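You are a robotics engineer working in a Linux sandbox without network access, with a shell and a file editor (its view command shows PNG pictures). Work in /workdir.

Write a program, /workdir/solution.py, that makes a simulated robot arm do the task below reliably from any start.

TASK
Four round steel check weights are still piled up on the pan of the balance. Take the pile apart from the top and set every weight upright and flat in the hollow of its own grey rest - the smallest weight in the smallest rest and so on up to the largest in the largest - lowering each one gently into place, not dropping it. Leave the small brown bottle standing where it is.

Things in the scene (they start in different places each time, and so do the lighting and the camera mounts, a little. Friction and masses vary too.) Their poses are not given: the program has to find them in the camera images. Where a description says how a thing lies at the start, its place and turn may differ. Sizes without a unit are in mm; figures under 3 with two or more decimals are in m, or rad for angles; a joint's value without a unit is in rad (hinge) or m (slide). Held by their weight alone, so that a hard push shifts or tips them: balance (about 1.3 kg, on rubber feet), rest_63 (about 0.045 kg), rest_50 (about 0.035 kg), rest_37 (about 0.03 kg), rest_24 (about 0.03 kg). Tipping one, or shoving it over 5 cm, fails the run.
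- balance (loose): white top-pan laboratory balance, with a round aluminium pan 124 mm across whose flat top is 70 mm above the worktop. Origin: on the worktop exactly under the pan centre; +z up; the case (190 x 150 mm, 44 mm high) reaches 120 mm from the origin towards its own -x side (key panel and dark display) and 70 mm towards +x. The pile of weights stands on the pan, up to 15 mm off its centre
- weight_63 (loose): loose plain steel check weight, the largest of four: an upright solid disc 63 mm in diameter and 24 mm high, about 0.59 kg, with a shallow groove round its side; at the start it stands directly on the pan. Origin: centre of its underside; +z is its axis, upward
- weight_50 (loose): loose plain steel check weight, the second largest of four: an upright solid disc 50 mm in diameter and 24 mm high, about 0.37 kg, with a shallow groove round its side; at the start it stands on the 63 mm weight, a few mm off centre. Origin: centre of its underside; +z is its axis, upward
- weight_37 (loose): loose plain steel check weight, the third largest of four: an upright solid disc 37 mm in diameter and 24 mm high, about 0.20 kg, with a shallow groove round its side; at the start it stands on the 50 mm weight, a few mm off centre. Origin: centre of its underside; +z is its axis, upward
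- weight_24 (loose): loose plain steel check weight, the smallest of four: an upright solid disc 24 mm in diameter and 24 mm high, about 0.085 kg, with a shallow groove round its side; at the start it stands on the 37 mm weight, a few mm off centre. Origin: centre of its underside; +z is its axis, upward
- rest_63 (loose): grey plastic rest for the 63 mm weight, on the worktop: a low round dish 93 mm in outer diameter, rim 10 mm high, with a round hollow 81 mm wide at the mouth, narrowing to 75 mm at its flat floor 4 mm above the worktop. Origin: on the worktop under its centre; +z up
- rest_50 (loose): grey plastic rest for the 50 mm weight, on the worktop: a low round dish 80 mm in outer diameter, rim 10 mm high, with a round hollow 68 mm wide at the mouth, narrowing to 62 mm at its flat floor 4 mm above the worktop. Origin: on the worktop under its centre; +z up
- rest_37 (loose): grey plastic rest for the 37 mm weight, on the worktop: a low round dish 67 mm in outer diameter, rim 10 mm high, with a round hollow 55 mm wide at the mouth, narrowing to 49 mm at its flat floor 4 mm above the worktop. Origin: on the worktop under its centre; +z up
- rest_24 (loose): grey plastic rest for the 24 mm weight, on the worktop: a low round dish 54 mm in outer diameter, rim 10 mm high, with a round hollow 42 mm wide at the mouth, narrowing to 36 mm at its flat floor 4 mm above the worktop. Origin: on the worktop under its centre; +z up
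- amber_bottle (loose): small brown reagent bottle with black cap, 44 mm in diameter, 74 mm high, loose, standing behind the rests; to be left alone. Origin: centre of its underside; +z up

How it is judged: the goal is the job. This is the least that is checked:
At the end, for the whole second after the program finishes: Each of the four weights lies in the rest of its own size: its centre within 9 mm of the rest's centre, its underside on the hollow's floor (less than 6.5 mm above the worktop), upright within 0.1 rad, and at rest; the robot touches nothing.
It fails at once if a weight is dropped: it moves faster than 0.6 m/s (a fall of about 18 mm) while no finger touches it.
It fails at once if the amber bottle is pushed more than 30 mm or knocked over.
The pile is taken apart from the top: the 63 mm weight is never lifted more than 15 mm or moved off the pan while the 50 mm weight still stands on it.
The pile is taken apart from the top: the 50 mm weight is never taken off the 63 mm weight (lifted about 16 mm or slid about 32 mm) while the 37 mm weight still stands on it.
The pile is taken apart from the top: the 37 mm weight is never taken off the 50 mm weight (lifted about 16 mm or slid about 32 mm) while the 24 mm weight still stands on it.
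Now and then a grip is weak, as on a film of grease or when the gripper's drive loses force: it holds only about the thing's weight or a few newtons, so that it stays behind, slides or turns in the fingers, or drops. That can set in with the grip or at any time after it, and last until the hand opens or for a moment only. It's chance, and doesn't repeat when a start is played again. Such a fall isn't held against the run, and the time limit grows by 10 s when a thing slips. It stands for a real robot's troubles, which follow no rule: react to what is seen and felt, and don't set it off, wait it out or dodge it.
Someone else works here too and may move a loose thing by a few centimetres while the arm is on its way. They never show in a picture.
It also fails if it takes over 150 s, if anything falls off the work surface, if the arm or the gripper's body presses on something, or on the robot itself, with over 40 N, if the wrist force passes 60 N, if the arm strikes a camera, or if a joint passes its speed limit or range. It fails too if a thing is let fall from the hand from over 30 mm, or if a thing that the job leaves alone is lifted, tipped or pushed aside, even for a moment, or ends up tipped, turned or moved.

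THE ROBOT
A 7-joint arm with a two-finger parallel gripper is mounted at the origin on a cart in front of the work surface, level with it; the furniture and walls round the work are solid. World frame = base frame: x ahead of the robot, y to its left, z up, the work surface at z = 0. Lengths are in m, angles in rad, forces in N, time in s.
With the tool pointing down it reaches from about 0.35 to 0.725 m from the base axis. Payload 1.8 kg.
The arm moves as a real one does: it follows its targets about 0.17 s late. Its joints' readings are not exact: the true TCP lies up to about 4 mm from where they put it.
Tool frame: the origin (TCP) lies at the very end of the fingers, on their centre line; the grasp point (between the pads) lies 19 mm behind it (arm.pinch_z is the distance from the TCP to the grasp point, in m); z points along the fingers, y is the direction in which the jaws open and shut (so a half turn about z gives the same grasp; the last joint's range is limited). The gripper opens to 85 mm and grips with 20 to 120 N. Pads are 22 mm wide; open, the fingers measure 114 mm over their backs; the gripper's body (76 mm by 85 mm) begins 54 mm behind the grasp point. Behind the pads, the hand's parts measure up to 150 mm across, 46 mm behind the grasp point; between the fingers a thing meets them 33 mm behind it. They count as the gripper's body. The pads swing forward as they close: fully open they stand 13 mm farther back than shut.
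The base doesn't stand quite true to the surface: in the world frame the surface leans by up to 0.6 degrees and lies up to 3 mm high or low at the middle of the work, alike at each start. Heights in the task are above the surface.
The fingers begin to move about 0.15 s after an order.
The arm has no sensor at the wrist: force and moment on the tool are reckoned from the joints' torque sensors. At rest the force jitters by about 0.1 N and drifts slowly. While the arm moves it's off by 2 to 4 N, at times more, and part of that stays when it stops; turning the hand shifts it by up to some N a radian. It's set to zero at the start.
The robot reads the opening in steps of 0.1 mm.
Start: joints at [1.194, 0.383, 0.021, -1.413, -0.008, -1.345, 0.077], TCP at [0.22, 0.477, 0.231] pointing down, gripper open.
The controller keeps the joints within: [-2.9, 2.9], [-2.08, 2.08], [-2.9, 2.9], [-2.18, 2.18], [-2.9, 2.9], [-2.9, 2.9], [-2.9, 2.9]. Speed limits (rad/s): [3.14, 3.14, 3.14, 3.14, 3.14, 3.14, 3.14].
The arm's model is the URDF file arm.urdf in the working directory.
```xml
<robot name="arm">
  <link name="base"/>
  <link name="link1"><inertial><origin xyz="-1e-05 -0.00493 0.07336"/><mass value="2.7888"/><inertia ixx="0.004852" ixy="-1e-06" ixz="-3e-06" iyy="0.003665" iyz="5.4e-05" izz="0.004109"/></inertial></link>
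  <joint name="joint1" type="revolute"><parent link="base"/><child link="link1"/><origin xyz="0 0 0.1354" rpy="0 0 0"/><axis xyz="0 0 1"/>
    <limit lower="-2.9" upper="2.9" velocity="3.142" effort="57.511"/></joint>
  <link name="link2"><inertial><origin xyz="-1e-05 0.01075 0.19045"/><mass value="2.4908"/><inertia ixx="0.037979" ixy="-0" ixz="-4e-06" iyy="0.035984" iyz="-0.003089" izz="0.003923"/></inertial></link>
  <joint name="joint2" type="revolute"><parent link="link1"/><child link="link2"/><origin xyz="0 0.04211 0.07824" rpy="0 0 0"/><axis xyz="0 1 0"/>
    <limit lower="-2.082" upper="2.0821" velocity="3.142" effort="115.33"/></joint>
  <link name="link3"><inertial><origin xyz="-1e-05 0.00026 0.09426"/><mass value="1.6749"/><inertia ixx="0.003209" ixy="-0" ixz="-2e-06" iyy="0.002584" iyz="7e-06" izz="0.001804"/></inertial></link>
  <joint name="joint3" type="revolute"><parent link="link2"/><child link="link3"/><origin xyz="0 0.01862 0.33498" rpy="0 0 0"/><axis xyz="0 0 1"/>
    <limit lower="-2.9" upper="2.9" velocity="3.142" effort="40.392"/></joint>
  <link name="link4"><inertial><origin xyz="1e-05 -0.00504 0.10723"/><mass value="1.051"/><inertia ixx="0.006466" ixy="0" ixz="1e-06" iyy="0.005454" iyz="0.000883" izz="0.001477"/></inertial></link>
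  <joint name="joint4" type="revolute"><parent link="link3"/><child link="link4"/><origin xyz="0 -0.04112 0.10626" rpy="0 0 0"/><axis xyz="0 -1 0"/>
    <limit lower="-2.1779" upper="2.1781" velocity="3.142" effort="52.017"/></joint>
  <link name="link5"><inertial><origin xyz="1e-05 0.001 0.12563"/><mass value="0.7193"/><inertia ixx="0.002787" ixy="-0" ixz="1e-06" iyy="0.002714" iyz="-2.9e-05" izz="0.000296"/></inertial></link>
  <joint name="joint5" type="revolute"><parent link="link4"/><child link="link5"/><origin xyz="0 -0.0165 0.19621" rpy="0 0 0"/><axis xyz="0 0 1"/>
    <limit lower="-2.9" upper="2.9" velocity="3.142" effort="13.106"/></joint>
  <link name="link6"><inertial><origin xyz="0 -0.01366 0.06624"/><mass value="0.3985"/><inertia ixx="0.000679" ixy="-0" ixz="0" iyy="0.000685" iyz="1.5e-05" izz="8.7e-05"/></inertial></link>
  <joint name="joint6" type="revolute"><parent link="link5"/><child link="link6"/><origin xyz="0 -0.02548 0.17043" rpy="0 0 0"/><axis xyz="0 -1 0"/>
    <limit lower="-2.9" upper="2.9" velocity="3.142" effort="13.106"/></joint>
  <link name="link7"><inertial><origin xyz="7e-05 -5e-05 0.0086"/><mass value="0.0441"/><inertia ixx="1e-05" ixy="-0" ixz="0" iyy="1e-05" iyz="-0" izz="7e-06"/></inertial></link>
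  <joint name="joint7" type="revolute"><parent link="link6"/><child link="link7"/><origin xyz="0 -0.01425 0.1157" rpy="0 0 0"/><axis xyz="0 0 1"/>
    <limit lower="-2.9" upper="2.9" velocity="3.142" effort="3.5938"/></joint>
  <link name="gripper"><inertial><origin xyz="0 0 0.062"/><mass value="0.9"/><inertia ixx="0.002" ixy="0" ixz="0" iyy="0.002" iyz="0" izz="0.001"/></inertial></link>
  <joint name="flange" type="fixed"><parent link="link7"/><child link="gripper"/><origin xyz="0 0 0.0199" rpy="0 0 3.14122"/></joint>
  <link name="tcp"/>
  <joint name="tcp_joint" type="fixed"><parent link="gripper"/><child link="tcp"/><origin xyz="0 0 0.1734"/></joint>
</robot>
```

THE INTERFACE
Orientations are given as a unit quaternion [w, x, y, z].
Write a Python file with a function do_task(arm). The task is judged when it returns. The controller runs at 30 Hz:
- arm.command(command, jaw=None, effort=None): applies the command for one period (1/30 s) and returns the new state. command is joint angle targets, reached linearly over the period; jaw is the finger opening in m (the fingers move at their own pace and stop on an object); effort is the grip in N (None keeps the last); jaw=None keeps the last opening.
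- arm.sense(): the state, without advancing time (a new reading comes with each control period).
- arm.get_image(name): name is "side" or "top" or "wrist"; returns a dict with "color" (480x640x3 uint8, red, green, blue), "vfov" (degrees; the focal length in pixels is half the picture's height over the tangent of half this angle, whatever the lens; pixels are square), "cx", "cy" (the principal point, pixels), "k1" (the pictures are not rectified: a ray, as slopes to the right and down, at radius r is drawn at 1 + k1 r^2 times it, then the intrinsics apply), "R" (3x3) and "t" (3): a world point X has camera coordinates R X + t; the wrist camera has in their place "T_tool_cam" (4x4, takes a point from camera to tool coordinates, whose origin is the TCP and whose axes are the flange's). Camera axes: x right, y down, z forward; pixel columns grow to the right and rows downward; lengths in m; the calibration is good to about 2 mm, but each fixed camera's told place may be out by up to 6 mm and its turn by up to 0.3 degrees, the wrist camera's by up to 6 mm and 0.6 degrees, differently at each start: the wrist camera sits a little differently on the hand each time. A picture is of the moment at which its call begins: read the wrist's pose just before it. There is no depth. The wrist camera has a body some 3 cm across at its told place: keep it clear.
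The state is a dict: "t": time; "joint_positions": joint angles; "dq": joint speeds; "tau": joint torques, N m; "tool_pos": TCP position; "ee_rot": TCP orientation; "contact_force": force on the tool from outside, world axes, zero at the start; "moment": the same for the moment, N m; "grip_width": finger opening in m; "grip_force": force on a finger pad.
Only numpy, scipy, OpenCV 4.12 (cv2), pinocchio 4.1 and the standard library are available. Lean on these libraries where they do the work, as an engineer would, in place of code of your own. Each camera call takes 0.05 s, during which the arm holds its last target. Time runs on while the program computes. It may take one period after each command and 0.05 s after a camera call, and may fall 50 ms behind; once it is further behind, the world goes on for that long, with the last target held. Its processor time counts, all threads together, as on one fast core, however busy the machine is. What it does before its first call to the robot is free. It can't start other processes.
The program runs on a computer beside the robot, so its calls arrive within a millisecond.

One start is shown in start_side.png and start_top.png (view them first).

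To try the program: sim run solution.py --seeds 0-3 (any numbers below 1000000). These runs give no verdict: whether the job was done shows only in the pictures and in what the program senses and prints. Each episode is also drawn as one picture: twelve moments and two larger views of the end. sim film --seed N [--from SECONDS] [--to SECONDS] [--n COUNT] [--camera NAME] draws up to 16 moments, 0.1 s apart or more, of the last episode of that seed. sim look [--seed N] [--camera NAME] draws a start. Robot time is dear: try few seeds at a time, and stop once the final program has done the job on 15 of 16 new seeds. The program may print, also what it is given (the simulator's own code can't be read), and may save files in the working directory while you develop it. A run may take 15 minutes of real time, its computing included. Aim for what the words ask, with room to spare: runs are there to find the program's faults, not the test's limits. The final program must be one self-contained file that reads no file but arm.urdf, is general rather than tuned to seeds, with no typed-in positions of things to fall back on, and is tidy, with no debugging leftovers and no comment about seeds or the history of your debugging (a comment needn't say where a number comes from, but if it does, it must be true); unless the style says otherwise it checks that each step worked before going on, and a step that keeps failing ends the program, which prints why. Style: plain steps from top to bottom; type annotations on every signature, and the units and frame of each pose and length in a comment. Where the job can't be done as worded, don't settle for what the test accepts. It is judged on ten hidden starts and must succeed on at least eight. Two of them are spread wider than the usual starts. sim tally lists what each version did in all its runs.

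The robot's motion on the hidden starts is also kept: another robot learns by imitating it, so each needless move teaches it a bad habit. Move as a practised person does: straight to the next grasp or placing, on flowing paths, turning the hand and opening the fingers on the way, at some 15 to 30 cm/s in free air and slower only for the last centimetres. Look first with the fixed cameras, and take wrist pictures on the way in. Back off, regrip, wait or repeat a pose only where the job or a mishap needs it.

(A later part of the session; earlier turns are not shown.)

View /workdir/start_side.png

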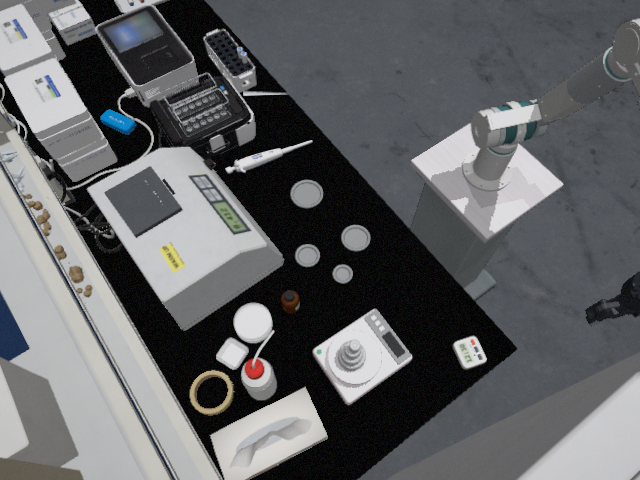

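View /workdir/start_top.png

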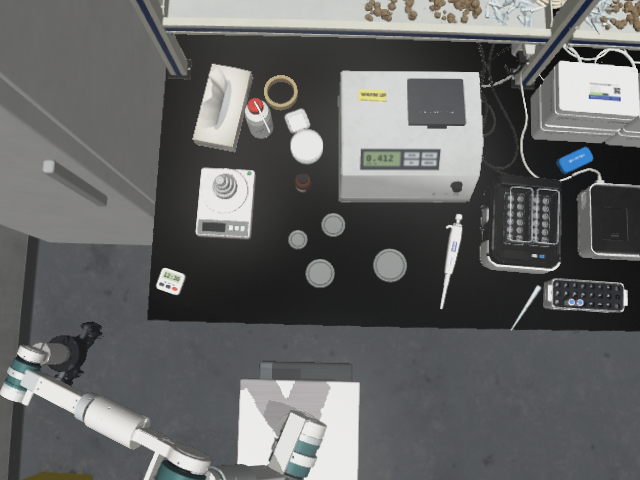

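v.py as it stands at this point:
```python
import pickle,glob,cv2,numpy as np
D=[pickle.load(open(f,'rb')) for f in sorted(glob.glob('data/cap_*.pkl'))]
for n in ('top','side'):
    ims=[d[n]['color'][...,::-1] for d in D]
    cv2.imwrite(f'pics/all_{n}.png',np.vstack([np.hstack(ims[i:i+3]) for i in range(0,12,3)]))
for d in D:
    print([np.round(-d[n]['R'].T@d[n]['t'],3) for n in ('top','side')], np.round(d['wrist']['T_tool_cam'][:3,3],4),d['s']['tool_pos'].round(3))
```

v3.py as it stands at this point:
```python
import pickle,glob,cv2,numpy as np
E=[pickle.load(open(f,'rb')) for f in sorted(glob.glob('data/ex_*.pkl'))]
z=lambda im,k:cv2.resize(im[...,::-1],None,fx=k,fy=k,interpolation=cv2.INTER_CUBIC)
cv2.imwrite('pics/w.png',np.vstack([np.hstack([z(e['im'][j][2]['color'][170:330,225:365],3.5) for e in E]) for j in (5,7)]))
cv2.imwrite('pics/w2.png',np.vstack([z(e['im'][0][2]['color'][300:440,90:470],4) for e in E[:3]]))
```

```bash
cd /workdir; cat > solution.py <<'E'
"""Take four check weights off a balance, top first, and lower each into its own rest.

Lengths are in m, angles in rad, forces in N and times in s. Positions are in the world (base)
frame unless a comment says otherwise. A hand pose is [x, y, z, yaw, pitch]: the TCP, the heading
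of the tool's x axis (the camera's side) and the tool's turn about its jaw axis, 0 pointing down.
"""
from dataclasses import dataclass, field
from typing import Any, Callable, NamedTuple, Optional

import cv2
import numpy as np
import pinocchio as pin
from scipy.optimize import linear_sum_assignment
from scipy.spatial.transform import Rotation

cv2.setNumThreads(1)
Array = np.ndarray

# The things (m). Weights are numbered from the top of the pile.
RADII = (0.012, 0.0185, 0.025, 0.0315)
HEIGHT = 0.024
REST_MARGIN = 0.015  # a rest's outer radius less its weight's radius
REST_FLOOR, REST_RIM = 0.004, 0.010  # above the worktop
PAN_RADIUS, PAN_TOP, CASE_TOP = 0.062, 0.070, 0.044
CASE = np.array([[-0.12, -0.075], [0.07, -0.075], [0.07, 0.075], [-0.12, 0.075]])  # balance frame
BOTTLE_RADIUS, BOTTLE_TOP = 0.022, 0.074

# The hand and its motion.
PERIOD = 1 / 30  # s
JAW_MAX = 0.085  # m
REACH = (0.33, 0.74)  # m from the base axis
GRIP = 50.0  # N
TIP_HEIGHT = 0.011  # m, fingertips above a held weight's underside: clear of a rest's rim
HOVER = 0.035  # m, the last, straight-down part of an approach
SPEED, LIFT_SPEED, CREEP = 0.28, 0.20, 0.014  # m/s: across, up or down, just before touching
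TURN_SPEED = 1.4  # rad/s
TRIES = 4

# The height map: square cells over the work area.
MAP_ORIGIN, MAP_SHAPE, CELL = np.array([0.24, -0.56]), (160, 260), 0.004  # m, cells, m
UP = np.array([0.0, 0.0, 1.0])


class Mishap(Exception):
    """A step did not work; the message says why."""


def grid(xs: Any, ys: Any, zs: Any) -> Array:
    """All combinations of three coordinate lists, indexed [x, y, z, coordinate]."""
    return np.stack(np.meshgrid(xs, ys, zs, indexing="ij"), -1).astype(np.float32)


def length(vector: Array) -> float:
    return float(np.linalg.norm(vector))


def turn(angle: float) -> Array:
    """2x2 rotation by an angle (rad)."""
    return np.array([[np.cos(angle), -np.sin(angle)], [np.sin(angle), np.cos(angle)]])


def pad_setback(jaw: float) -> float:
    """How far (m) the fingertips stand behind the TCP at an opening (m): they swing on a link."""
    return 0.0572 - float(np.sqrt(0.0575**2 - (jaw / 2 - 0.0057) ** 2))


# ---------------------------------------------------------------- pictures


class View:
    """A picture and its camera; `pose` (4x4, m) takes camera to world coordinates."""

    def __init__(self, shot: dict, pose: Array) -> None:
        self.color = shot["color"]
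        self.axes, self.eye = pose[:3, :3].astype(np.float32), pose[:3, 3].astype(np.float32)
        self.focal = float(self.color.shape[0] / 2 / np.tan(np.radians(shot["vfov"]) / 2))  # px
        self.cx, self.cy, self.k1 = float(shot["cx"]), float(shot["cy"]), float(shot["k1"])
        gray = cv2.cvtColor(self.color, cv2.COLOR_RGB2GRAY).astype(np.float32)
        self.gray = cv2.GaussianBlur(gray, (0, 0), 0.7)
        self.gradient = cv2.merge([cv2.Sobel(self.gray, -1, 1, 0, scale=1 / 8),
                                   cv2.Sobel(self.gray, -1, 0, 1, scale=1 / 8)])
        self.free = np.ones(gray.shape, np.uint8)  # 0 where something is known to be in the way

    def project(self, points: Array) -> Array:
        """Pixels of points (m, world)."""
        local = ((np.float32(points) - self.eye).reshape(-1, 3) @ self.axes).reshape(np.shape(points))
        depth = np.maximum(local[..., 2], 0.01)
        x, y = local[..., 0] / depth, local[..., 1] / depth
        scale = self.focal * (1 + self.k1 * (x * x + y * y))
        return np.stack([x * scale + self.cx, y * scale + self.cy], -1)

    def hide(self, corners: Array) -> None:
        """Ignore what lies behind the convex body with these corners (m, world)."""
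        cv2.fillConvexPoly(self.free, cv2.convexHull(np.int32(self.project(corners))), 0)

    def from_above(self, image: Array, z: float) -> Array:
        """An image of this camera laid onto the map's cells at height z (m)."""
        xs, ys = (MAP_ORIGIN[i] + CELL * np.arange(MAP_SHAPE[i]) for i in (0, 1))
        return sample(image, self.project(grid(xs, ys, [z])[:, :, 0]))


def sample(image: Array, pixels: Array) -> Array:
    return cv2.remap(image, np.float32(pixels), None, cv2.INTER_LINEAR)


def fixed_view(arm: Any, name: str) -> View:
    shot = arm.get_image(name)
    return View(shot, np.linalg.inv(pin.SE3(shot["R"], shot["t"]).homogeneous))


# ---------------------------------------------------------------- fitting outlines to pictures


class Outline(NamedTuple):
    """Points on a thing's edges (m, from its origin, world axes)."""
    points: Array
    tangents: Array  # along the edge, with the brighter side on the left in the picture
    either: Array  # True where either side may be the brighter


class Fit(NamedTuple):
    position: Array  # m, world: the thing's origin
    quality: float  # share of the visible outline that lies on edges in the picture


def join(*parts: Outline) -> Outline:
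    return Outline(*(np.concatenate(column) for column in zip(*parts)))


def arc(radius: float, z: float, middle: float, half: float, count: int, bright: str) -> Outline:
    """A level arc (m) about the heading `middle` (rad); `bright` is "in", "out" or "either"."""
    a = middle + np.linspace(-half, half, count)
    tangents = np.c_[-np.sin(a), np.cos(a), 0 * a] * (-1 if bright == "out" else 1)
    return Outline(np.c_[radius * np.cos(a), radius * np.sin(a), 0 * a + z], tangents,
                   np.full(count, bright == "either"))


def weight_outline(k: int, near: float) -> Outline:
    """An upright weight seen from the heading `near` (rad): its rim, groove and foot."""
    r = RADII[k]
    return join(arc(r - 0.0005, 0.023, near + np.pi, 1.7, 48, "either"),
                arc(r, 0.0228, near, 1.2, 30, "in"), arc(r, 0.0135, near, 0.9, 14, "out"),
                arc(r, 0.0093, near, 0.9, 14, "in"), arc(r, 0.001, near, 1.1, 22, "out"))


def rest_outline(k: int, near: float) -> Outline:
    """A rest against the dark worktop, seen from the heading `near` (rad)."""
    r = RADII[k] + REST_MARGIN - 0.0003
    return join(arc(r, 0.001, near, 1.5, 48, "in"), arc(r, REST_RIM - 0.001, near + np.pi, 1.5, 48, "in"))


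def pad_outline(jaw: float) -> Outline:
    """The dark faces of the two pads (m, tool frame) at an opening (m)."""
    parts, x, z = [], 0.01085, -pad_setback(jaw)
    for side in (-1, 1):
        face, back = side * jaw / 2, side * (jaw / 2 + 0.0015)
        for a, b in (((-x, face, z - 0.024), (-x, face, z - 0.004)),
                     ((0.004 - x, face, z), (x - 0.004, face, z)),
                     ((x, back, z - 0.003), (x, back, z - 0.032))):
            along = side * np.subtract(b, a) / length(np.subtract(b, a))
            parts.append(Outline(np.linspace(a, b, 14), np.tile(along, (14, 1)), np.zeros(14, bool)))
    return join(*parts)


def edge_normals(view: View, outline: Outline, position: Array) -> Array:
    """Unit vectors in the picture, across each edge towards its brighter side."""
    points = outline.points + position
    along = view.project(points + 0.001 * outline.tangents) - view.project(points)
    return along[:, ::-1] * np.float32([1, -1]) / np.linalg.norm(along, axis=1, keepdims=True)


def best_position(view: View, outline: Outline, positions: Array) -> Array:
    """Of the positions (m, world), the one where the picture's gradients best follow the outline."""
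    positions = positions.reshape(-1, 3)
    normals = edge_normals(view, outline, positions.mean(0))
    gradient = view.gradient * view.free[..., None]
    for stride, keep in ((4, 300), (1, 1)):
        g = sample(gradient, view.project(positions[:, None] + np.float32(outline.points[::stride])))
        gx, gy, n = g[..., 0], g[..., 1], normals[::stride]
        match = (gx * n[:, 0] + gy * n[:, 1]) / np.sqrt(gx * gx + gy * gy + 2.0)
        score = (np.where(outline.either[::stride], abs(match), match) * match * match).sum(1)
        positions = positions[np.argsort(-score)[:keep]]
    return np.float64(positions[0])


def refine(view: View, outline: Outline, start: Array, z_slack: float) -> Fit:
    """Pull the outline onto the nearest edges; its height is held to about `z_slack` (m)."""
    position, steps = start.copy(), np.arange(-2.5, 2.6, 0.125)  # m, px
    prior = np.diag(1 / np.array([0.01, 0.01, z_slack]) ** 2)
    for tolerance in (1.5, 1.5, 0.7, 0.7):  # px
        points, normals = outline.points + position, edge_normals(view, outline, position)
        pixels = view.project(points)
        g = sample(view.gradient, pixels[:, None] + normals[:, None] * steps[:, None])
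        slope = (g * normals[:, None]).sum(-1)
        slope = cv2.blur(np.where(outline.either[:, None], abs(slope), slope), (7, 1))
        miss, visible = steps[slope.argmax(1)], sample(view.free, pixels[None])[0] > 0
        aligned = slope.max(1) > 0.6 + 0.85 * np.linalg.norm(g, axis=-1)[np.arange(len(g)), slope.argmax(1)] - 0.15
        found = visible & (abs(miss) < 2.4) & aligned
        jacobian = np.stack([((view.project(points + 0.001 * axis) - pixels) * normals).sum(1) / 0.001
                             for axis in np.eye(3)], 1)
        trust = 0.3 * found / (1 + (miss / tolerance) ** 2)
        position += np.linalg.solve(jacobian.T @ (jacobian * trust[:, None]) + prior,
                                    jacobian.T @ (trust * miss) + prior @ (start - position))
    return Fit(position, float((found & (abs(miss) < 1.1)).sum() / max(visible.sum(), 0.45 * len(miss))))


def locate(view: View, shape: Callable[[int, float], Outline], k: int, guess: Array,
           span: float, z_slack: float = 0.002) -> Fit:
    """Find weight or rest k within `span` (m) sideways of `guess` (m, world)."""
    def seen_at(position: Array) -> Outline:
        return shape(k, np.arctan2(view.eye[1] - position[1], view.eye[0] - position[0]))

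    step = max(0.0011, 1.2 * length(view.eye - guess) / view.focal)  # m
    offsets = np.arange(-span, span, step)
    rough = best_position(view, seen_at(guess), grid(offsets, offsets, [0]) + np.float32(guess))
    return refine(view, seen_at(rough), rough, z_slack)


def calibrate_wrist_camera(arm: Any) -> Array:
    """Camera-to-tool transform (4x4, m), shifted so that the pads appear where they are."""
    shot, pads = arm.get_image("wrist"), pad_outline(arm.sense()["grip_width"])
    view, offsets = View(shot, shot["T_tool_cam"]), np.arange(-0.009, 0.0091, 0.001)
    fit = refine(view, pads, best_position(view, pads, grid(offsets, offsets, offsets)), 0.01)
    if fit.quality < 0.5:
        raise Mishap("the wrist camera does not show the finger pads")
    mount = shot["T_tool_cam"].copy()
    mount[:3, 3] -= fit.position
    return mount


# ---------------------------------------------------------------- the scene from the fixed cameras


@dataclass
class Scene:
    """What is known of the things. Positions are their origins (m, world)."""
    balance: Array
    balance_yaw: float  # rad
    rests: list[Array]
    weights: list[Array]
    bottle: Optional[Array]
    clutter: Array = field(init=False)  # height map (m) of everything else


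def to_cells(xy: Array) -> Array:
    return np.int32(np.round((xy - MAP_ORIGIN) / CELL))


def cell_position(cell: Any) -> Array:
    """The point on the worktop (m, world) of a map cell."""
    return np.r_[MAP_ORIGIN + CELL * np.array(cell), 0.0]


def peak(image: Array) -> tuple:
    return np.unravel_index(image.argmax(), image.shape)


def within_reach(extra: float) -> Array:
    """Mask of the map's cells no more than `extra` (m) beyond the arm's reach."""
    x, y = np.indices(MAP_SHAPE) * CELL + MAP_ORIGIN[:, None, None]
    return np.hypot(x, y) < REACH[1] + extra


def not_worktop(view: View) -> Array:
    """Mask (picture) of what is brighter than the black worktop."""
    dark = np.percentile(view.from_above(view.gray, 0.0)[within_reach(0.0)], 30)
    return np.uint8(view.gray > dark + 45)


def find_balance(views: list[View]) -> tuple[Array, float]:
    """Origin (m, world) and heading (rad) of the balance: a white oblong with a dark surround."""
    white = np.mean([np.clip((v.from_above(v.gray, CASE_TOP) - 60) / 100, 0, 1) for v in views], 0)
    offsets = np.moveaxis(np.indices((85, 85)) - 42, 0, -1) * CELL
    found = []
    for yaw in np.radians(np.arange(-90, 91, 6)):
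        x, y = np.moveaxis(offsets @ turn(yaw), -1, 0)  # m, balance frame
        outside = np.maximum(abs(x - CASE[:, 0].mean()) - np.ptp(CASE[:, 0]) / 2, abs(y) - CASE[2, 1])
        lid, surround = (outside < 0) & (x > -0.075), (outside > 0.004) & (outside < 0.018)
        score = cv2.filter2D(white, -1, lid / lid.sum() - surround / surround.sum()) * within_reach(0.0)
        found.append((score.max(), yaw, peak(score)))
    score, yaw, cell = max(found)
    if score < 0.5:
        raise Mishap("the balance is not to be seen")
    return cell_position(cell), float(yaw)


def find_rests(views: list[View]) -> list[Array]:
    """Origins (m, world) of the four rests, smallest first."""
    top = views[0]
    depth = CELL * cv2.distanceTransform(top.from_above(not_worktop(top), REST_RIM), cv2.DIST_L2, 5)
    middles = (depth == cv2.dilate(depth, np.ones((9, 9)))) & (depth > 0.018) & (depth < 0.056)
    groups = cv2.dilate(np.uint8(middles & within_reach(0.0)), np.ones((5, 5)))
    spots = [cell_position(c[::-1]) for c in cv2.connectedComponentsWithStats(groups)[3][1:]]
    fits = [[locate(top, rest_outline, k, spot, 0.008) for spot in spots] for k in range(4)]
    rests = []
    for k, i in zip(*linear_sum_assignment([[-fit.quality for fit in row] for row in fits])):
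        both = [fits[k][i], locate(views[1], rest_outline, k, fits[k][i].position, 0.022)]
        good = [fit.position for fit in both if fit.quality > 0.6]
        if good:
            rests.append(np.mean(good, 0) * [1, 1, 0])
    if len(rests) < 4:
        raise Mishap("not all four rests are to be seen")
    return rests


def find_bottle(views: list[View]) -> Optional[Array]:
    """Origin (m, world) of the brown bottle, if it is in sight."""
    brown = np.zeros(MAP_SHAPE, np.float32)
    for view in views:
        mask = cv2.inRange(cv2.cvtColor(view.color, cv2.COLOR_RGB2HSV), (3, 80, 35), (18, 255, 190))
        brown += view.from_above(mask, BOTTLE_TOP / 2) / (255 * len(views))
    brown = cv2.GaussianBlur(brown, (0, 0), BOTTLE_RADIUS / CELL) * within_reach(0.06)
    return cell_position(peak(brown)) if brown.max() > 0.1 else None


def draw_disc(heights: Array, centre: Array, radius: float, top: float) -> None:
    """Set a round patch (m, world) of a height map to `top` (m)."""
    cv2.circle(heights, to_cells(centre[:2])[::-1].tolist(), round(radius / CELL), float(top), -1)


def draw_case(heights: Array, scene: Scene, extra: float, top: float) -> None:
    """Set the balance's footprint, grown by `extra` (m), to `top` (m)."""
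    corners = (CASE + extra * np.sign(CASE)) @ turn(scene.balance_yaw).T + scene.balance[:2]
    cv2.fillConvexPoly(heights, to_cells(corners)[:, ::-1].copy(), top)


def map_clutter(views: list[View], scene: Scene) -> Array:
    """Height map (m) of the other things on the worktop: their visual hull in the two pictures."""
    masks = [not_worktop(view) for view in views]
    bare = cv2.morphologyEx(1 - views[0].from_above(masks[0], 0.0), cv2.MORPH_OPEN, np.ones((7, 7)))
    outline = max(cv2.findContours(bare, cv2.RETR_EXTERNAL, cv2.CHAIN_APPROX_SIMPLE)[0], key=cv2.contourArea)
    solid = cv2.fillConvexPoly(np.zeros(MAP_SHAPE, np.uint8), cv2.convexHull(outline), 1)
    solid, heights = cv2.erode(solid, np.ones((5, 5))), np.zeros(MAP_SHAPE, np.float32)
    for z in np.arange(0.0, 0.21, 0.015):
        for view, mask in zip(views, masks):
            solid &= view.from_above(mask, z)
        heights[solid > 0] = z + 0.015
    draw_case(heights, scene, 0.016, 0.0)
    for rest, radius in zip(scene.rests, RADII):
        draw_disc(heights, rest, radius + REST_MARGIN + 0.01, 0.0)
    if scene.bottle is not None:
        draw_disc(heights, scene.bottle, BOTTLE_RADIUS + 0.01, 0.0)
    return heights


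def survey(arm: Any) -> Scene:
    views = [fixed_view(arm, "top"), fixed_view(arm, "side")]
    balance, yaw = find_balance(views)
    pile = [balance + UP * (PAN_TOP + HEIGHT * (3 - k)) for k in range(4)]
    scene = Scene(balance, yaw, find_rests(views), pile, find_bottle(views))
    scene.clutter = map_clutter(views, scene)
    return scene


def height_map(scene: Scene, without: int) -> Array:
    """Height map (m) of all things but one weight."""
    loose = np.zeros(MAP_SHAPE, np.float32)
    for rest, radius in zip(scene.rests, RADII):
        draw_disc(loose, rest, radius + REST_MARGIN, REST_FLOOR)
    draw_case(loose, scene, 0.0, CASE_TOP)
    draw_disc(loose, scene.balance, PAN_RADIUS, PAN_TOP)
    for k in (3, 2, 1, 0):
        if k != without:
            draw_disc(loose, scene.weights[k], RADII[k], scene.weights[k][2] + HEIGHT)
    if scene.bottle is not None:
        draw_disc(loose, scene.bottle, BOTTLE_RADIUS + 0.004, BOTTLE_TOP)
    return np.maximum(loose, scene.clutter)


# ---------------------------------------------------------------- moving the hand


class Stroke(NamedTuple):
    """One smooth change of the hand pose. Strokes that overlap in time add up to a flowing path."""
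    change: Array
    start: float  # s
    duration: float  # s
    ramp: float  # s, for speeding up and for slowing down


def progress(time: Any, duration: float, ramp: float) -> Any:
    """Share of a stroke done after `time` (s): a steady speed between two cosine ramps."""
    def run_up(t: Any) -> Any:
        u = np.clip(t, 0, ramp)
        return (u - ramp / np.pi * np.sin(np.pi * u / ramp)) / 2 + np.maximum(t - ramp, 0)

    time = np.clip(time, 0, duration)
    return (run_up(time) - run_up(time - duration + ramp)) / (duration - ramp)


def tool_axes(yaw: float, pitch: float) -> Array:
    return Rotation.from_euler("ZXY", [yaw, np.pi, pitch]).as_matrix()


class Hand:
    """Drives the arm along a sum of strokes, one control period per step."""

    def __init__(self, arm: Any, model: Any, mount: Array) -> None:
        self.arm, self.model, self.data = arm, model, model.createData()
        self.mount = mount  # 4x4, m: wrist camera to tool coordinates
        self.state = arm.sense()
        self.joints = self.state["joint_positions"].copy()
        tool = self.frame()
        self.goal = np.r_[tool[:3, 3], np.arctan2(tool[1, 0], tool[0, 0]), 0.0]  # pose after all strokes
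        self.strokes: list[Stroke] = []
        self.clock = 0.0  # s, the strokes' time
        self.jaw = JAW_MAX  # m, the opening ordered

    def frame(self) -> Array:
        """Measured tool-to-world transform (4x4, m)."""
        axes = Rotation.from_quat(np.roll(self.state["ee_rot"], -1)).as_matrix()
        return pin.SE3(axes, self.state["tool_pos"]).homogeneous

    def left(self) -> Array:
        """The change of pose still to be ordered."""
        return sum((s.change * (1 - progress(self.clock - s.start, s.duration, s.ramp))
                    for s in self.strokes), np.zeros(5))

    def add(self, change: Array, duration: float, delay: float = 0.0, ramp: float = 0.45) -> None:
        """Add a stroke: a change of the pose or of its first entries."""
        change = np.pad(change, (0, 5 - len(change)))
        self.strokes.append(Stroke(change, self.clock + delay, duration, min(ramp, duration / 2)))
        self.goal = self.goal + change

    def brake(self, duration: float) -> None:
        """Drop all strokes and come to rest within `duration` (s)."""
        left = self.left()
        self.clock += PERIOD
        coast = (left - self.left()) / PERIOD * duration / 2
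        self.clock -= PERIOD
        self.goal = self.goal - left + coast
        self.strokes = [Stroke(2 * coast, self.clock - duration, 2 * duration, duration)]

    def step(self) -> None:
        self.clock += PERIOD + min(self.arm.sense()["t"] - self.state["t"], 0.06)
        self.strokes = [s for s in self.strokes if s.start + s.duration > self.clock]
        pose = self.goal - self.left()
        axes, tcp = tool_axes(pose[3], pose[4]), self.model.getFrameId("tcp")
        for _ in range(3):
            jacobian = pin.computeFrameJacobian(self.model, self.data, self.joints, tcp, pin.LOCAL_WORLD_ALIGNED)
            now = pin.updateFramePlacement(self.model, self.data, tcp)
            error = np.r_[pose[:3] - now.translation, pin.log3(axes @ now.rotation.T)]
            jacobian[:, 2] = 0  # the third joint stays put, and with it the elbow's plane
            change = jacobian.T @ np.linalg.solve(jacobian @ jacobian.T + 1e-4 * np.eye(6), error)
            self.joints = np.clip(self.joints + np.clip(change, -0.08, 0.08),
                                  self.model.lowerPositionLimit + 0.02, self.model.upperPositionLimit - 0.02)
        self.state = self.arm.command(self.joints, self.jaw, GRIP)

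    def wait(self, seconds: float) -> None:
        end = self.clock + seconds
        while self.clock < end:
            self.step()

    def finish(self) -> None:
        while self.strokes:
            self.step()

    def to_world(self, points: Array) -> Array:
        """Points (m) from the tool frame to the world frame."""
        tool = self.frame()
        return points @ tool[:3, :3].T + tool[:3, 3]

    def look(self) -> View:
        """A wrist picture with the hand's own parts masked."""
        self.state = self.arm.sense()
        view = View(self.arm.get_image("wrist"), self.frame() @ self.mount)
        jaw = self.state["grip_width"]
        tip = -pad_setback(jaw)
        for side in (-1, 1):
            finger = grid([-0.012, 0.012], [jaw / 2 - 0.001, jaw / 2 + 0.012], [tip, tip - 0.04])
            links = grid([-0.02, 0.018], [jaw / 2 + 0.002, 0.08], [tip - 0.042, -0.09])
            for part in (finger, links):
                view.hide(self.to_world(part.reshape(-1, 3) * [1, side, 1]))
        view.hide(self.to_world(grid([-0.04, 0.038], [-0.045, 0.045], [-0.073, -0.09]).reshape(-1, 3)))
        return view


def hand_points(jaw: float, load: float = 0.0) -> Array:
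    """The hand's lowest outer points (m, tool frame) at an opening, with a load of this radius (m)."""
    tip = -pad_setback(jaw)
    boxes = [(0.011, jaw / 2 + 0.008, tip), (0.011, jaw / 2 + 0.015, tip - 0.012),
             (0.02, jaw / 2 + 0.022, tip - 0.037), (0.02, 0.075, -0.06), (0.038, 0.043, -0.073)]
    parts = [grid([-x, 0, x], [-y, 0, y], [z]).reshape(-1, 3) for x, y, z in boxes]
    parts.append(grid([0.06, 0.1], [-0.003, 0.035], [-0.122]).reshape(-1, 3))  # the camera
    if load:
        parts.append(arc(load, tip + TIP_HEIGHT, 0.0, np.pi, 9, "in").points)
    return np.vstack(parts)


def lowest_heights(heights: Array, margin: float, points: Array, poses: Array) -> Array:
    """For each hand pose, the lowest TCP height (m) that keeps `points` (m, tool frame) over the
    height map with its things grown sideways by `margin` (m)."""
    size = 2 * round(margin / CELL) + 1
    grown = cv2.dilate(heights, cv2.getStructuringElement(cv2.MORPH_ELLIPSE, (size, size)))
    axes = Rotation.from_euler("ZXY", np.c_[poses[:, 3], np.full(len(poses), np.pi), poses[:, 4]]).as_matrix()
    offsets = points @ axes.transpose(0, 2, 1)
    cells = np.clip(to_cells(offsets[..., :2] + poses[:, None, :2]), 0, np.array(MAP_SHAPE) - 1)
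    return (grown[cells[..., 0], cells[..., 1]] - offsets[..., 2]).max(1)


def crowding(heights: Array, points: Array, poses: Array) -> Array:
    """Cost of each hand pose's nearness to things, in rad of hand turning worth spending on it."""
    cost = 100.0 * (abs(poses[:, 3] - np.arctan2(poses[:, 1], poses[:, 0])) > 2.65)  # last joint's range
    for margin, price in ((0.004, 12.0), (0.012, 6.0), (0.02, 2.0), (0.028, 0.5)):
        depth = lowest_heights(heights, margin, points, poses) + 0.004 - poses[:, 2]
        cost += price * np.clip(depth / 0.02, 0, 1)
    return cost


def choose_yaw(heights: Array, points: Array, yaw: float, stops: list[Array]) -> float:
    """Heading (rad) for the first of some TCP positions (m, world) to be visited in turn, starting
    from `yaw`: room round the hand at each, for little turning."""
    yaws = yaw + np.arange(-4.0, 4.01, 0.1)
    cost = np.zeros(len(yaws))
    for stop in reversed(stops):
        poses = np.c_[np.tile(stop, (len(yaws), 1)), yaws, 0 * yaws]
        cost = crowding(heights, points, poses) + (0.8 * abs(yaws[:, None] - yaws) + cost).min(1)
    return float(yaws[np.argmin(cost + abs(yaws - yaw))])


def travel(hand: Hand, heights: Array, points: Array, goal: Array, lift: float) -> None:
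    """Start one arc to the pose `goal`: up by at least `lift` (m), across over the things, down."""
    start = hand.goal
    across = (goal - start) * [1, 1, 0, 1, 1]
    span = length(across[:2])
    duration = max(span / SPEED, length(across[3:]) / TURN_SPEED, 0.15) + 0.45
    times = np.arange(0, duration, PERIOD)
    done = progress(times, duration, min(0.45, duration / 2))
    floor = lowest_heights(heights, 0.016, points, start + done[:, None] * across) + 0.012
    sweep = span + 0.06 * length(across[3:])  # m, of the hand's outer parts
    floor = np.where(done * sweep < 0.004, start[2], np.maximum(floor, min(start[2] + lift, goal[2])))
    floor = np.where((1 - done) * sweep < 0.004, goal[2], floor)
    floor = np.where((done * sweep >= 0.004) & (done * sweep < 0.02), np.maximum(floor, start[2] + lift), floor)
    top = max(floor.max() + 0.004, start[2] + lift + 0.004, goal[2])
    rise, fall = top - start[2], top - goal[2]
    rise_time, fall_time = rise / LIFT_SPEED + 0.35, fall / LIFT_SPEED + 0.45
    if rise > 0.06:
        rise_time = max(rise_time, 0.0)
    delays = np.arange(0, rise_time + 0.05, 0.05)
    up = start[2] + rise * progress(delays[:, None] + times, rise_time, min(0.35, rise_time / 2))
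    delay = delays[np.argmax((up >= floor - 1e-6).all(1))]
    waits = np.arange(max(duration - fall_time, 0.0), duration + 0.05, 0.05)
    down = top - fall * progress(times - waits[:, None], fall_time, min(0.45, fall_time / 2))
    wait = waits[np.argmax((down >= floor - 1e-6).all(1))]
    hand.add(UP * rise, rise_time, ramp=0.35)
    hand.add(across, duration, delay)
    hand.add(-UP * fall, fall_time, delay + wait)


# ---------------------------------------------------------------- the steps of the job


def approach(hand: Hand, aim: Callable[[View], Optional[Array]], check: Callable[[], None], what: str) -> None:
    """Steer the running arc by wrist pictures and flow on into the last HOVER of the way down.

    `aim` gives the TCP position (m, world) at which to end, or None if the picture does not tell;
    `check` raises if something has gone wrong. Returns with the end of the descent still running.
    """
    last_look, last_fix, descending, deadline = -1.0, -1.0, False, hand.clock + 9.0
    while not descending or hand.state["tool_pos"][2] - hand.goal[2] > 0.022:
        hand.step()
        check()
        distance = length(hand.goal[:2] - hand.state["tool_pos"][:2])
        if distance < 0.09 and hand.clock - last_look > 0.22:
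            last_look, target = hand.clock, aim(hand.look())
            if target is not None:
                last_fix = hand.clock
                shift = target + UP * (0.0 if descending else HOVER) - hand.goal[:3]
                if descending and length(shift[:2]) > 0.005:
                    hand.add(UP * HOVER, 0.4)
                    descending = False
                hand.add(shift, 0.3 + length(shift) / 0.12)
        left = hand.left()
        arrived = length(left[:2]) < 0.005 and abs(left[2]) < 0.015 and abs(left[3]) < 0.1
        if not descending and arrived and hand.clock - last_fix < 0.35:
            hand.add(-UP * HOVER, 0.65)
            descending = True
        if hand.clock > deadline or (not hand.strokes and hand.clock - max(last_fix, deadline - 9.0) > 1.0
                                     and hand.clock - last_look < 0.1 and not descending):
            raise Mishap(f"{what} is not where it was")


def grasp_point(k: int, weight: Array) -> Array:
    """TCP position (m, world) for holding weight k with its origin at `weight` (m, world)."""
    return weight + UP * (TIP_HEIGHT - pad_setback(2 * RADII[k]))


def move_pile(scene: Scene, k: int, position: Array) -> None:
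    """Note that weight k was seen at `position` (m, world), and with it whatever it stands on."""
    shift = position - scene.weights[k]
    if abs(position[2] - PAN_TOP - HEIGHT * (3 - k)) < HEIGHT / 2:
        for lower in range(k + 1, 4):
            scene.weights[lower] = scene.weights[lower] + shift
        if length(position[:2] - scene.balance[:2]) > 0.03:
            scene.balance = scene.balance + shift * [1, 1, 0]
    scene.weights[k] = position


def pick(hand: Hand, scene: Scene, k: int) -> None:
    """Go to weight k and grip it."""
    jaw = min(2 * RADII[k] + 0.024, JAW_MAX)
    heights, target = height_map(scene, k), grasp_point(k, scene.weights[k])
    rest = grasp_point(k, scene.rests[k] + UP * REST_FLOOR)
    yaw = choose_yaw(heights, hand_points(jaw), hand.goal[3], [target, rest])
    in_the_clear = hand.goal[2] > target[2] + HOVER
    travel(hand, heights, hand_points(jaw), np.r_[target + UP * HOVER, yaw, 0.0], 0.0 if in_the_clear else 0.022)
    lifted = hand.clock + 0.6

    def aim(view: View) -> Optional[Array]:
        fit = locate(view, weight_outline, k, scene.weights[k], 0.05, 0.0012)
        LOG('weight', k, fit, view)
        if fit.quality < 0.5:
            return None
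        move_pile(scene, k, fit.position)
        return grasp_point(k, fit.position)

    def open_on_the_way() -> None:
        if hand.clock > lifted:
            hand.jaw = jaw

    approach(hand, aim, open_on_the_way, f"weight {k + 1}")
    hand.finish()
    hand.jaw = 0.0
    end = hand.clock + 1.5
    while hand.state["grip_force"] < 0.6 * GRIP and hand.clock < end:
        hand.step()
    if abs(hand.state["grip_width"] - 2 * RADII[k]) > 0.004:
        raise Mishap(f"the fingers missed weight {k + 1}")


def place(hand: Hand, scene: Scene, k: int) -> None:
    """Carry weight k to its rest, lower it until it touches and let go."""
    radius, heights = RADII[k], height_map(scene, k)
    target = grasp_point(k, scene.rests[k] + UP * REST_FLOOR)
    yaw = choose_yaw(heights, hand_points(2 * radius + 0.012), hand.goal[3], [target])
    travel(hand, heights, hand_points(2 * radius, radius), np.r_[target + UP * (HOVER + 0.004), yaw, 0.0], 0.012)
    held = np.array([0.0, 0.0, TIP_HEIGHT - pad_setback(2 * radius)])  # m, tool frame

    def aim(view: View) -> Optional[Array]:
        weight = locate(view, weight_outline, k, hand.to_world(held), 0.008, 0.0012)
        LOG('held', k, Fit((weight.position - hand.state["tool_pos"]) @ hand.frame()[:3, :3], weight.quality), view)
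        if weight.quality > 0.5:
            held[:] = (weight.position - hand.state["tool_pos"]) @ hand.frame()[:3, :3]
        ring = arc(radius + 0.002, 0.0, 0.0, np.pi, 25, "in").points + hand.to_world(held)
        view.hide(np.vstack([ring, ring + UP * HEIGHT]))
        rest = locate(view, rest_outline, k, scene.rests[k], 0.05, 0.0012)
        LOG('rest', k, rest, view)
        if rest.quality < 0.6:
            return None
        scene.rests[k] = rest.position
        return rest.position + UP * (REST_FLOOR + 0.004) - tool_axes(hand.goal[3], 0.0) @ held

    def still_held() -> None:
        if hand.state["grip_width"] < 2 * radius - 0.004:
            raise Mishap(f"weight {k + 1} slipped from the fingers")

    approach(hand, aim, still_held, f"rest {k + 1}")
    while hand.left()[2] < -0.003:
        hand.step()
    hand.add(-UP * 0.012, 0.012 / CREEP + 0.15, ramp=0.15)
    forces = []
    while hand.strokes:
        hand.step()
        forces.append(hand.state["contact_force"][2])
        if forces[-1] - np.median(forces[-8:]) > 4.0:
            break
    LOG('touch', k, Fit(hand.state["tool_pos"] - UP * held[2] - scene.rests[k] - UP * REST_FLOOR, forces[-1]), None)
    hand.brake(PERIOD)
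    hand.add(UP * (hand.state["tool_pos"][2] - hand.goal[2]), 0.1)
    hand.jaw = 2 * radius + 0.012
    while hand.state["grip_width"] < 2 * radius + 0.006:
        hand.step()
    scene.weights[k] = scene.rests[k] + UP * REST_FLOOR


def LOG(*a): pass


def do_task(arm: Any) -> None:
    model = pin.buildModelFromUrdf("arm.urdf")
    try:
        mount = calibrate_wrist_camera(arm)
        scene = survey(arm)
        hand = Hand(arm, model, mount)
        for k in range(4):
            pick(hand, scene, k)
            place(hand, scene, k)
        hand.add(UP * 0.06, 0.7)
        hand.finish()
    except Mishap as mishap:
        print(f"Stopped: {mishap}.")
E
cat > t7.py <<'E'
from solution import *
import pickle,glob,time
np.set_printoptions(precision=3,suppress=True,linewidth=220)
class A:
    def __init__(s,d): s.d=d
    def get_image(s,n): return s.d[n]
    def sense(s): return s.d['s']
ims=[]
for f in sorted(glob.glob('data/cap_*.pkl')):
    a=A(pickle.load(open(f,'rb'))); t=time.time(); m=calibrate_wrist_camera(a); t1=time.time(); sc=survey(a); t2=time.time()
    v=fixed_view(a,'top')
    print(round(t1-t,3),round(t2-t1,3),m[:3,3]*1e3,sc.balance[:2],round(sc.balance_yaw,2),sc.bottle,np.array(sc.rests)[:,:2].ravel(),np.array([locate(v,rest_outline,k,sc.rests[k],.015).quality for k in range(4)]))
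    h=height_map(sc,-1); im=cv2.applyColorMap(np.uint8(np.clip(h/.21,0,1)*255),cv2.COLORMAP_JET); im[h==0]=0
    ims.append(cv2.resize(im[::-1,::-1],None,fx=2,fy=2,interpolation=0))
cv2.imwrite('pics/w.png',np.vstack([np.hstack(ims[i:i+3]) for i in range(0,12,3)]))
E
python3 t7.py
```

View /workdir/pics/w.png

```text
0.023 0.176 [  85.775   12.909 -139.702] [0.532 0.212] 0.0 [0.68  0.056 0.   ] [ 0.519  0.029  0.506 -0.171  0.391 -0.241  0.501 -0.312] [1. 1. 1. 1.]
0.02 0.216 [  84.985   18.903 -140.852] [0.672 0.196] -0.21 [0.664 0.012 0.   ] [ 0.539 -0.321  0.52  -0.034  0.564 -0.179  0.462  0.1  ] [1. 1. 1. 1.]
0.015 0.181 [  86.939   14.238 -143.042] [0.644 0.22 ] 0.1 [0.676 0.032 0.   ] [ 0.474 -0.103  0.574 -0.021  0.536 -0.189  0.454  0.092] [1. 1. 1. 1.]
0.01 0.182 [  82.095   14.691 -139.387] [0.624 0.208] -0.1 [0.696 0.032 0.   ] [ 0.581  0.002  0.432 -0.237  0.456 -0.052  0.55  -0.202] [1. 1. 1. 1.]
0.011 0.277 [  81.853   14.766 -146.667] [0.6   0.288] -0.42 [0.68  0.028 0.   ] [ 0.465 -0.194  0.577  0.008  0.517 -0.101  0.376 -0.252] [1. 1. 1. 1.]
0.012 0.178 [  78.412   13.555 -144.977] [0.636 0.204] 0.0 [0.684 0.048 0.   ] [ 0.533 -0.233  0.503  0.045  0.626 -0.026  0.432 -0.24 ] [1. 1. 1. 1.]
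0.012 0.192 [  82.591   13.03  -137.568] [0.504 0.112] -0.21 [0.704 0.096 0.   ] [ 0.474 -0.207  0.625  0.033  0.535 -0.079  0.374 -0.251] [1. 1. 1. 1.]
0.011 0.175 [  82.822   16.518 -140.628] [0.58  0.288] -0.42 [0.668 0.076 0.   ] [ 0.569 -0.209  0.472  0.023  0.497 -0.093  0.56  -0.312] [1. 1. 1. 1.]
0.01 0.182 [  83.775   17.145 -141.131] [0.608 0.32 ] 0.0 [0.636 0.036 0.   ] [ 0.469 -0.113  0.58  -0.05   0.378 -0.315  0.407 -0.202] [1. 1. 1. 1.]
0.01 0.192 [  82.542   12.541 -140.723] [0.58  0.144] 0.21 [0.7   0.172 0.   ] [ 0.563 -0.21   0.619 -0.034  0.44  -0.259  0.51  -0.079] [1. 1. 1. 1.]
0.013 0.189 [  86.312   18.625 -144.505] [0.58  0.296] -0.31 [0.696 0.096 0.   ] [ 0.459 -0.273  0.523 -0.168  0.651  0.02   0.461 -0.046] [1. 1. 1. 1.]
0.01 0.257 [  87.414   13.326 -144.329] [0.464 0.128] -0.1 [0.68  0.072 0.   ] [ 0.592  0.026  0.483 -0.203  0.549 -0.077  0.566 -0.268] [1. 1. 1. 1.]
```

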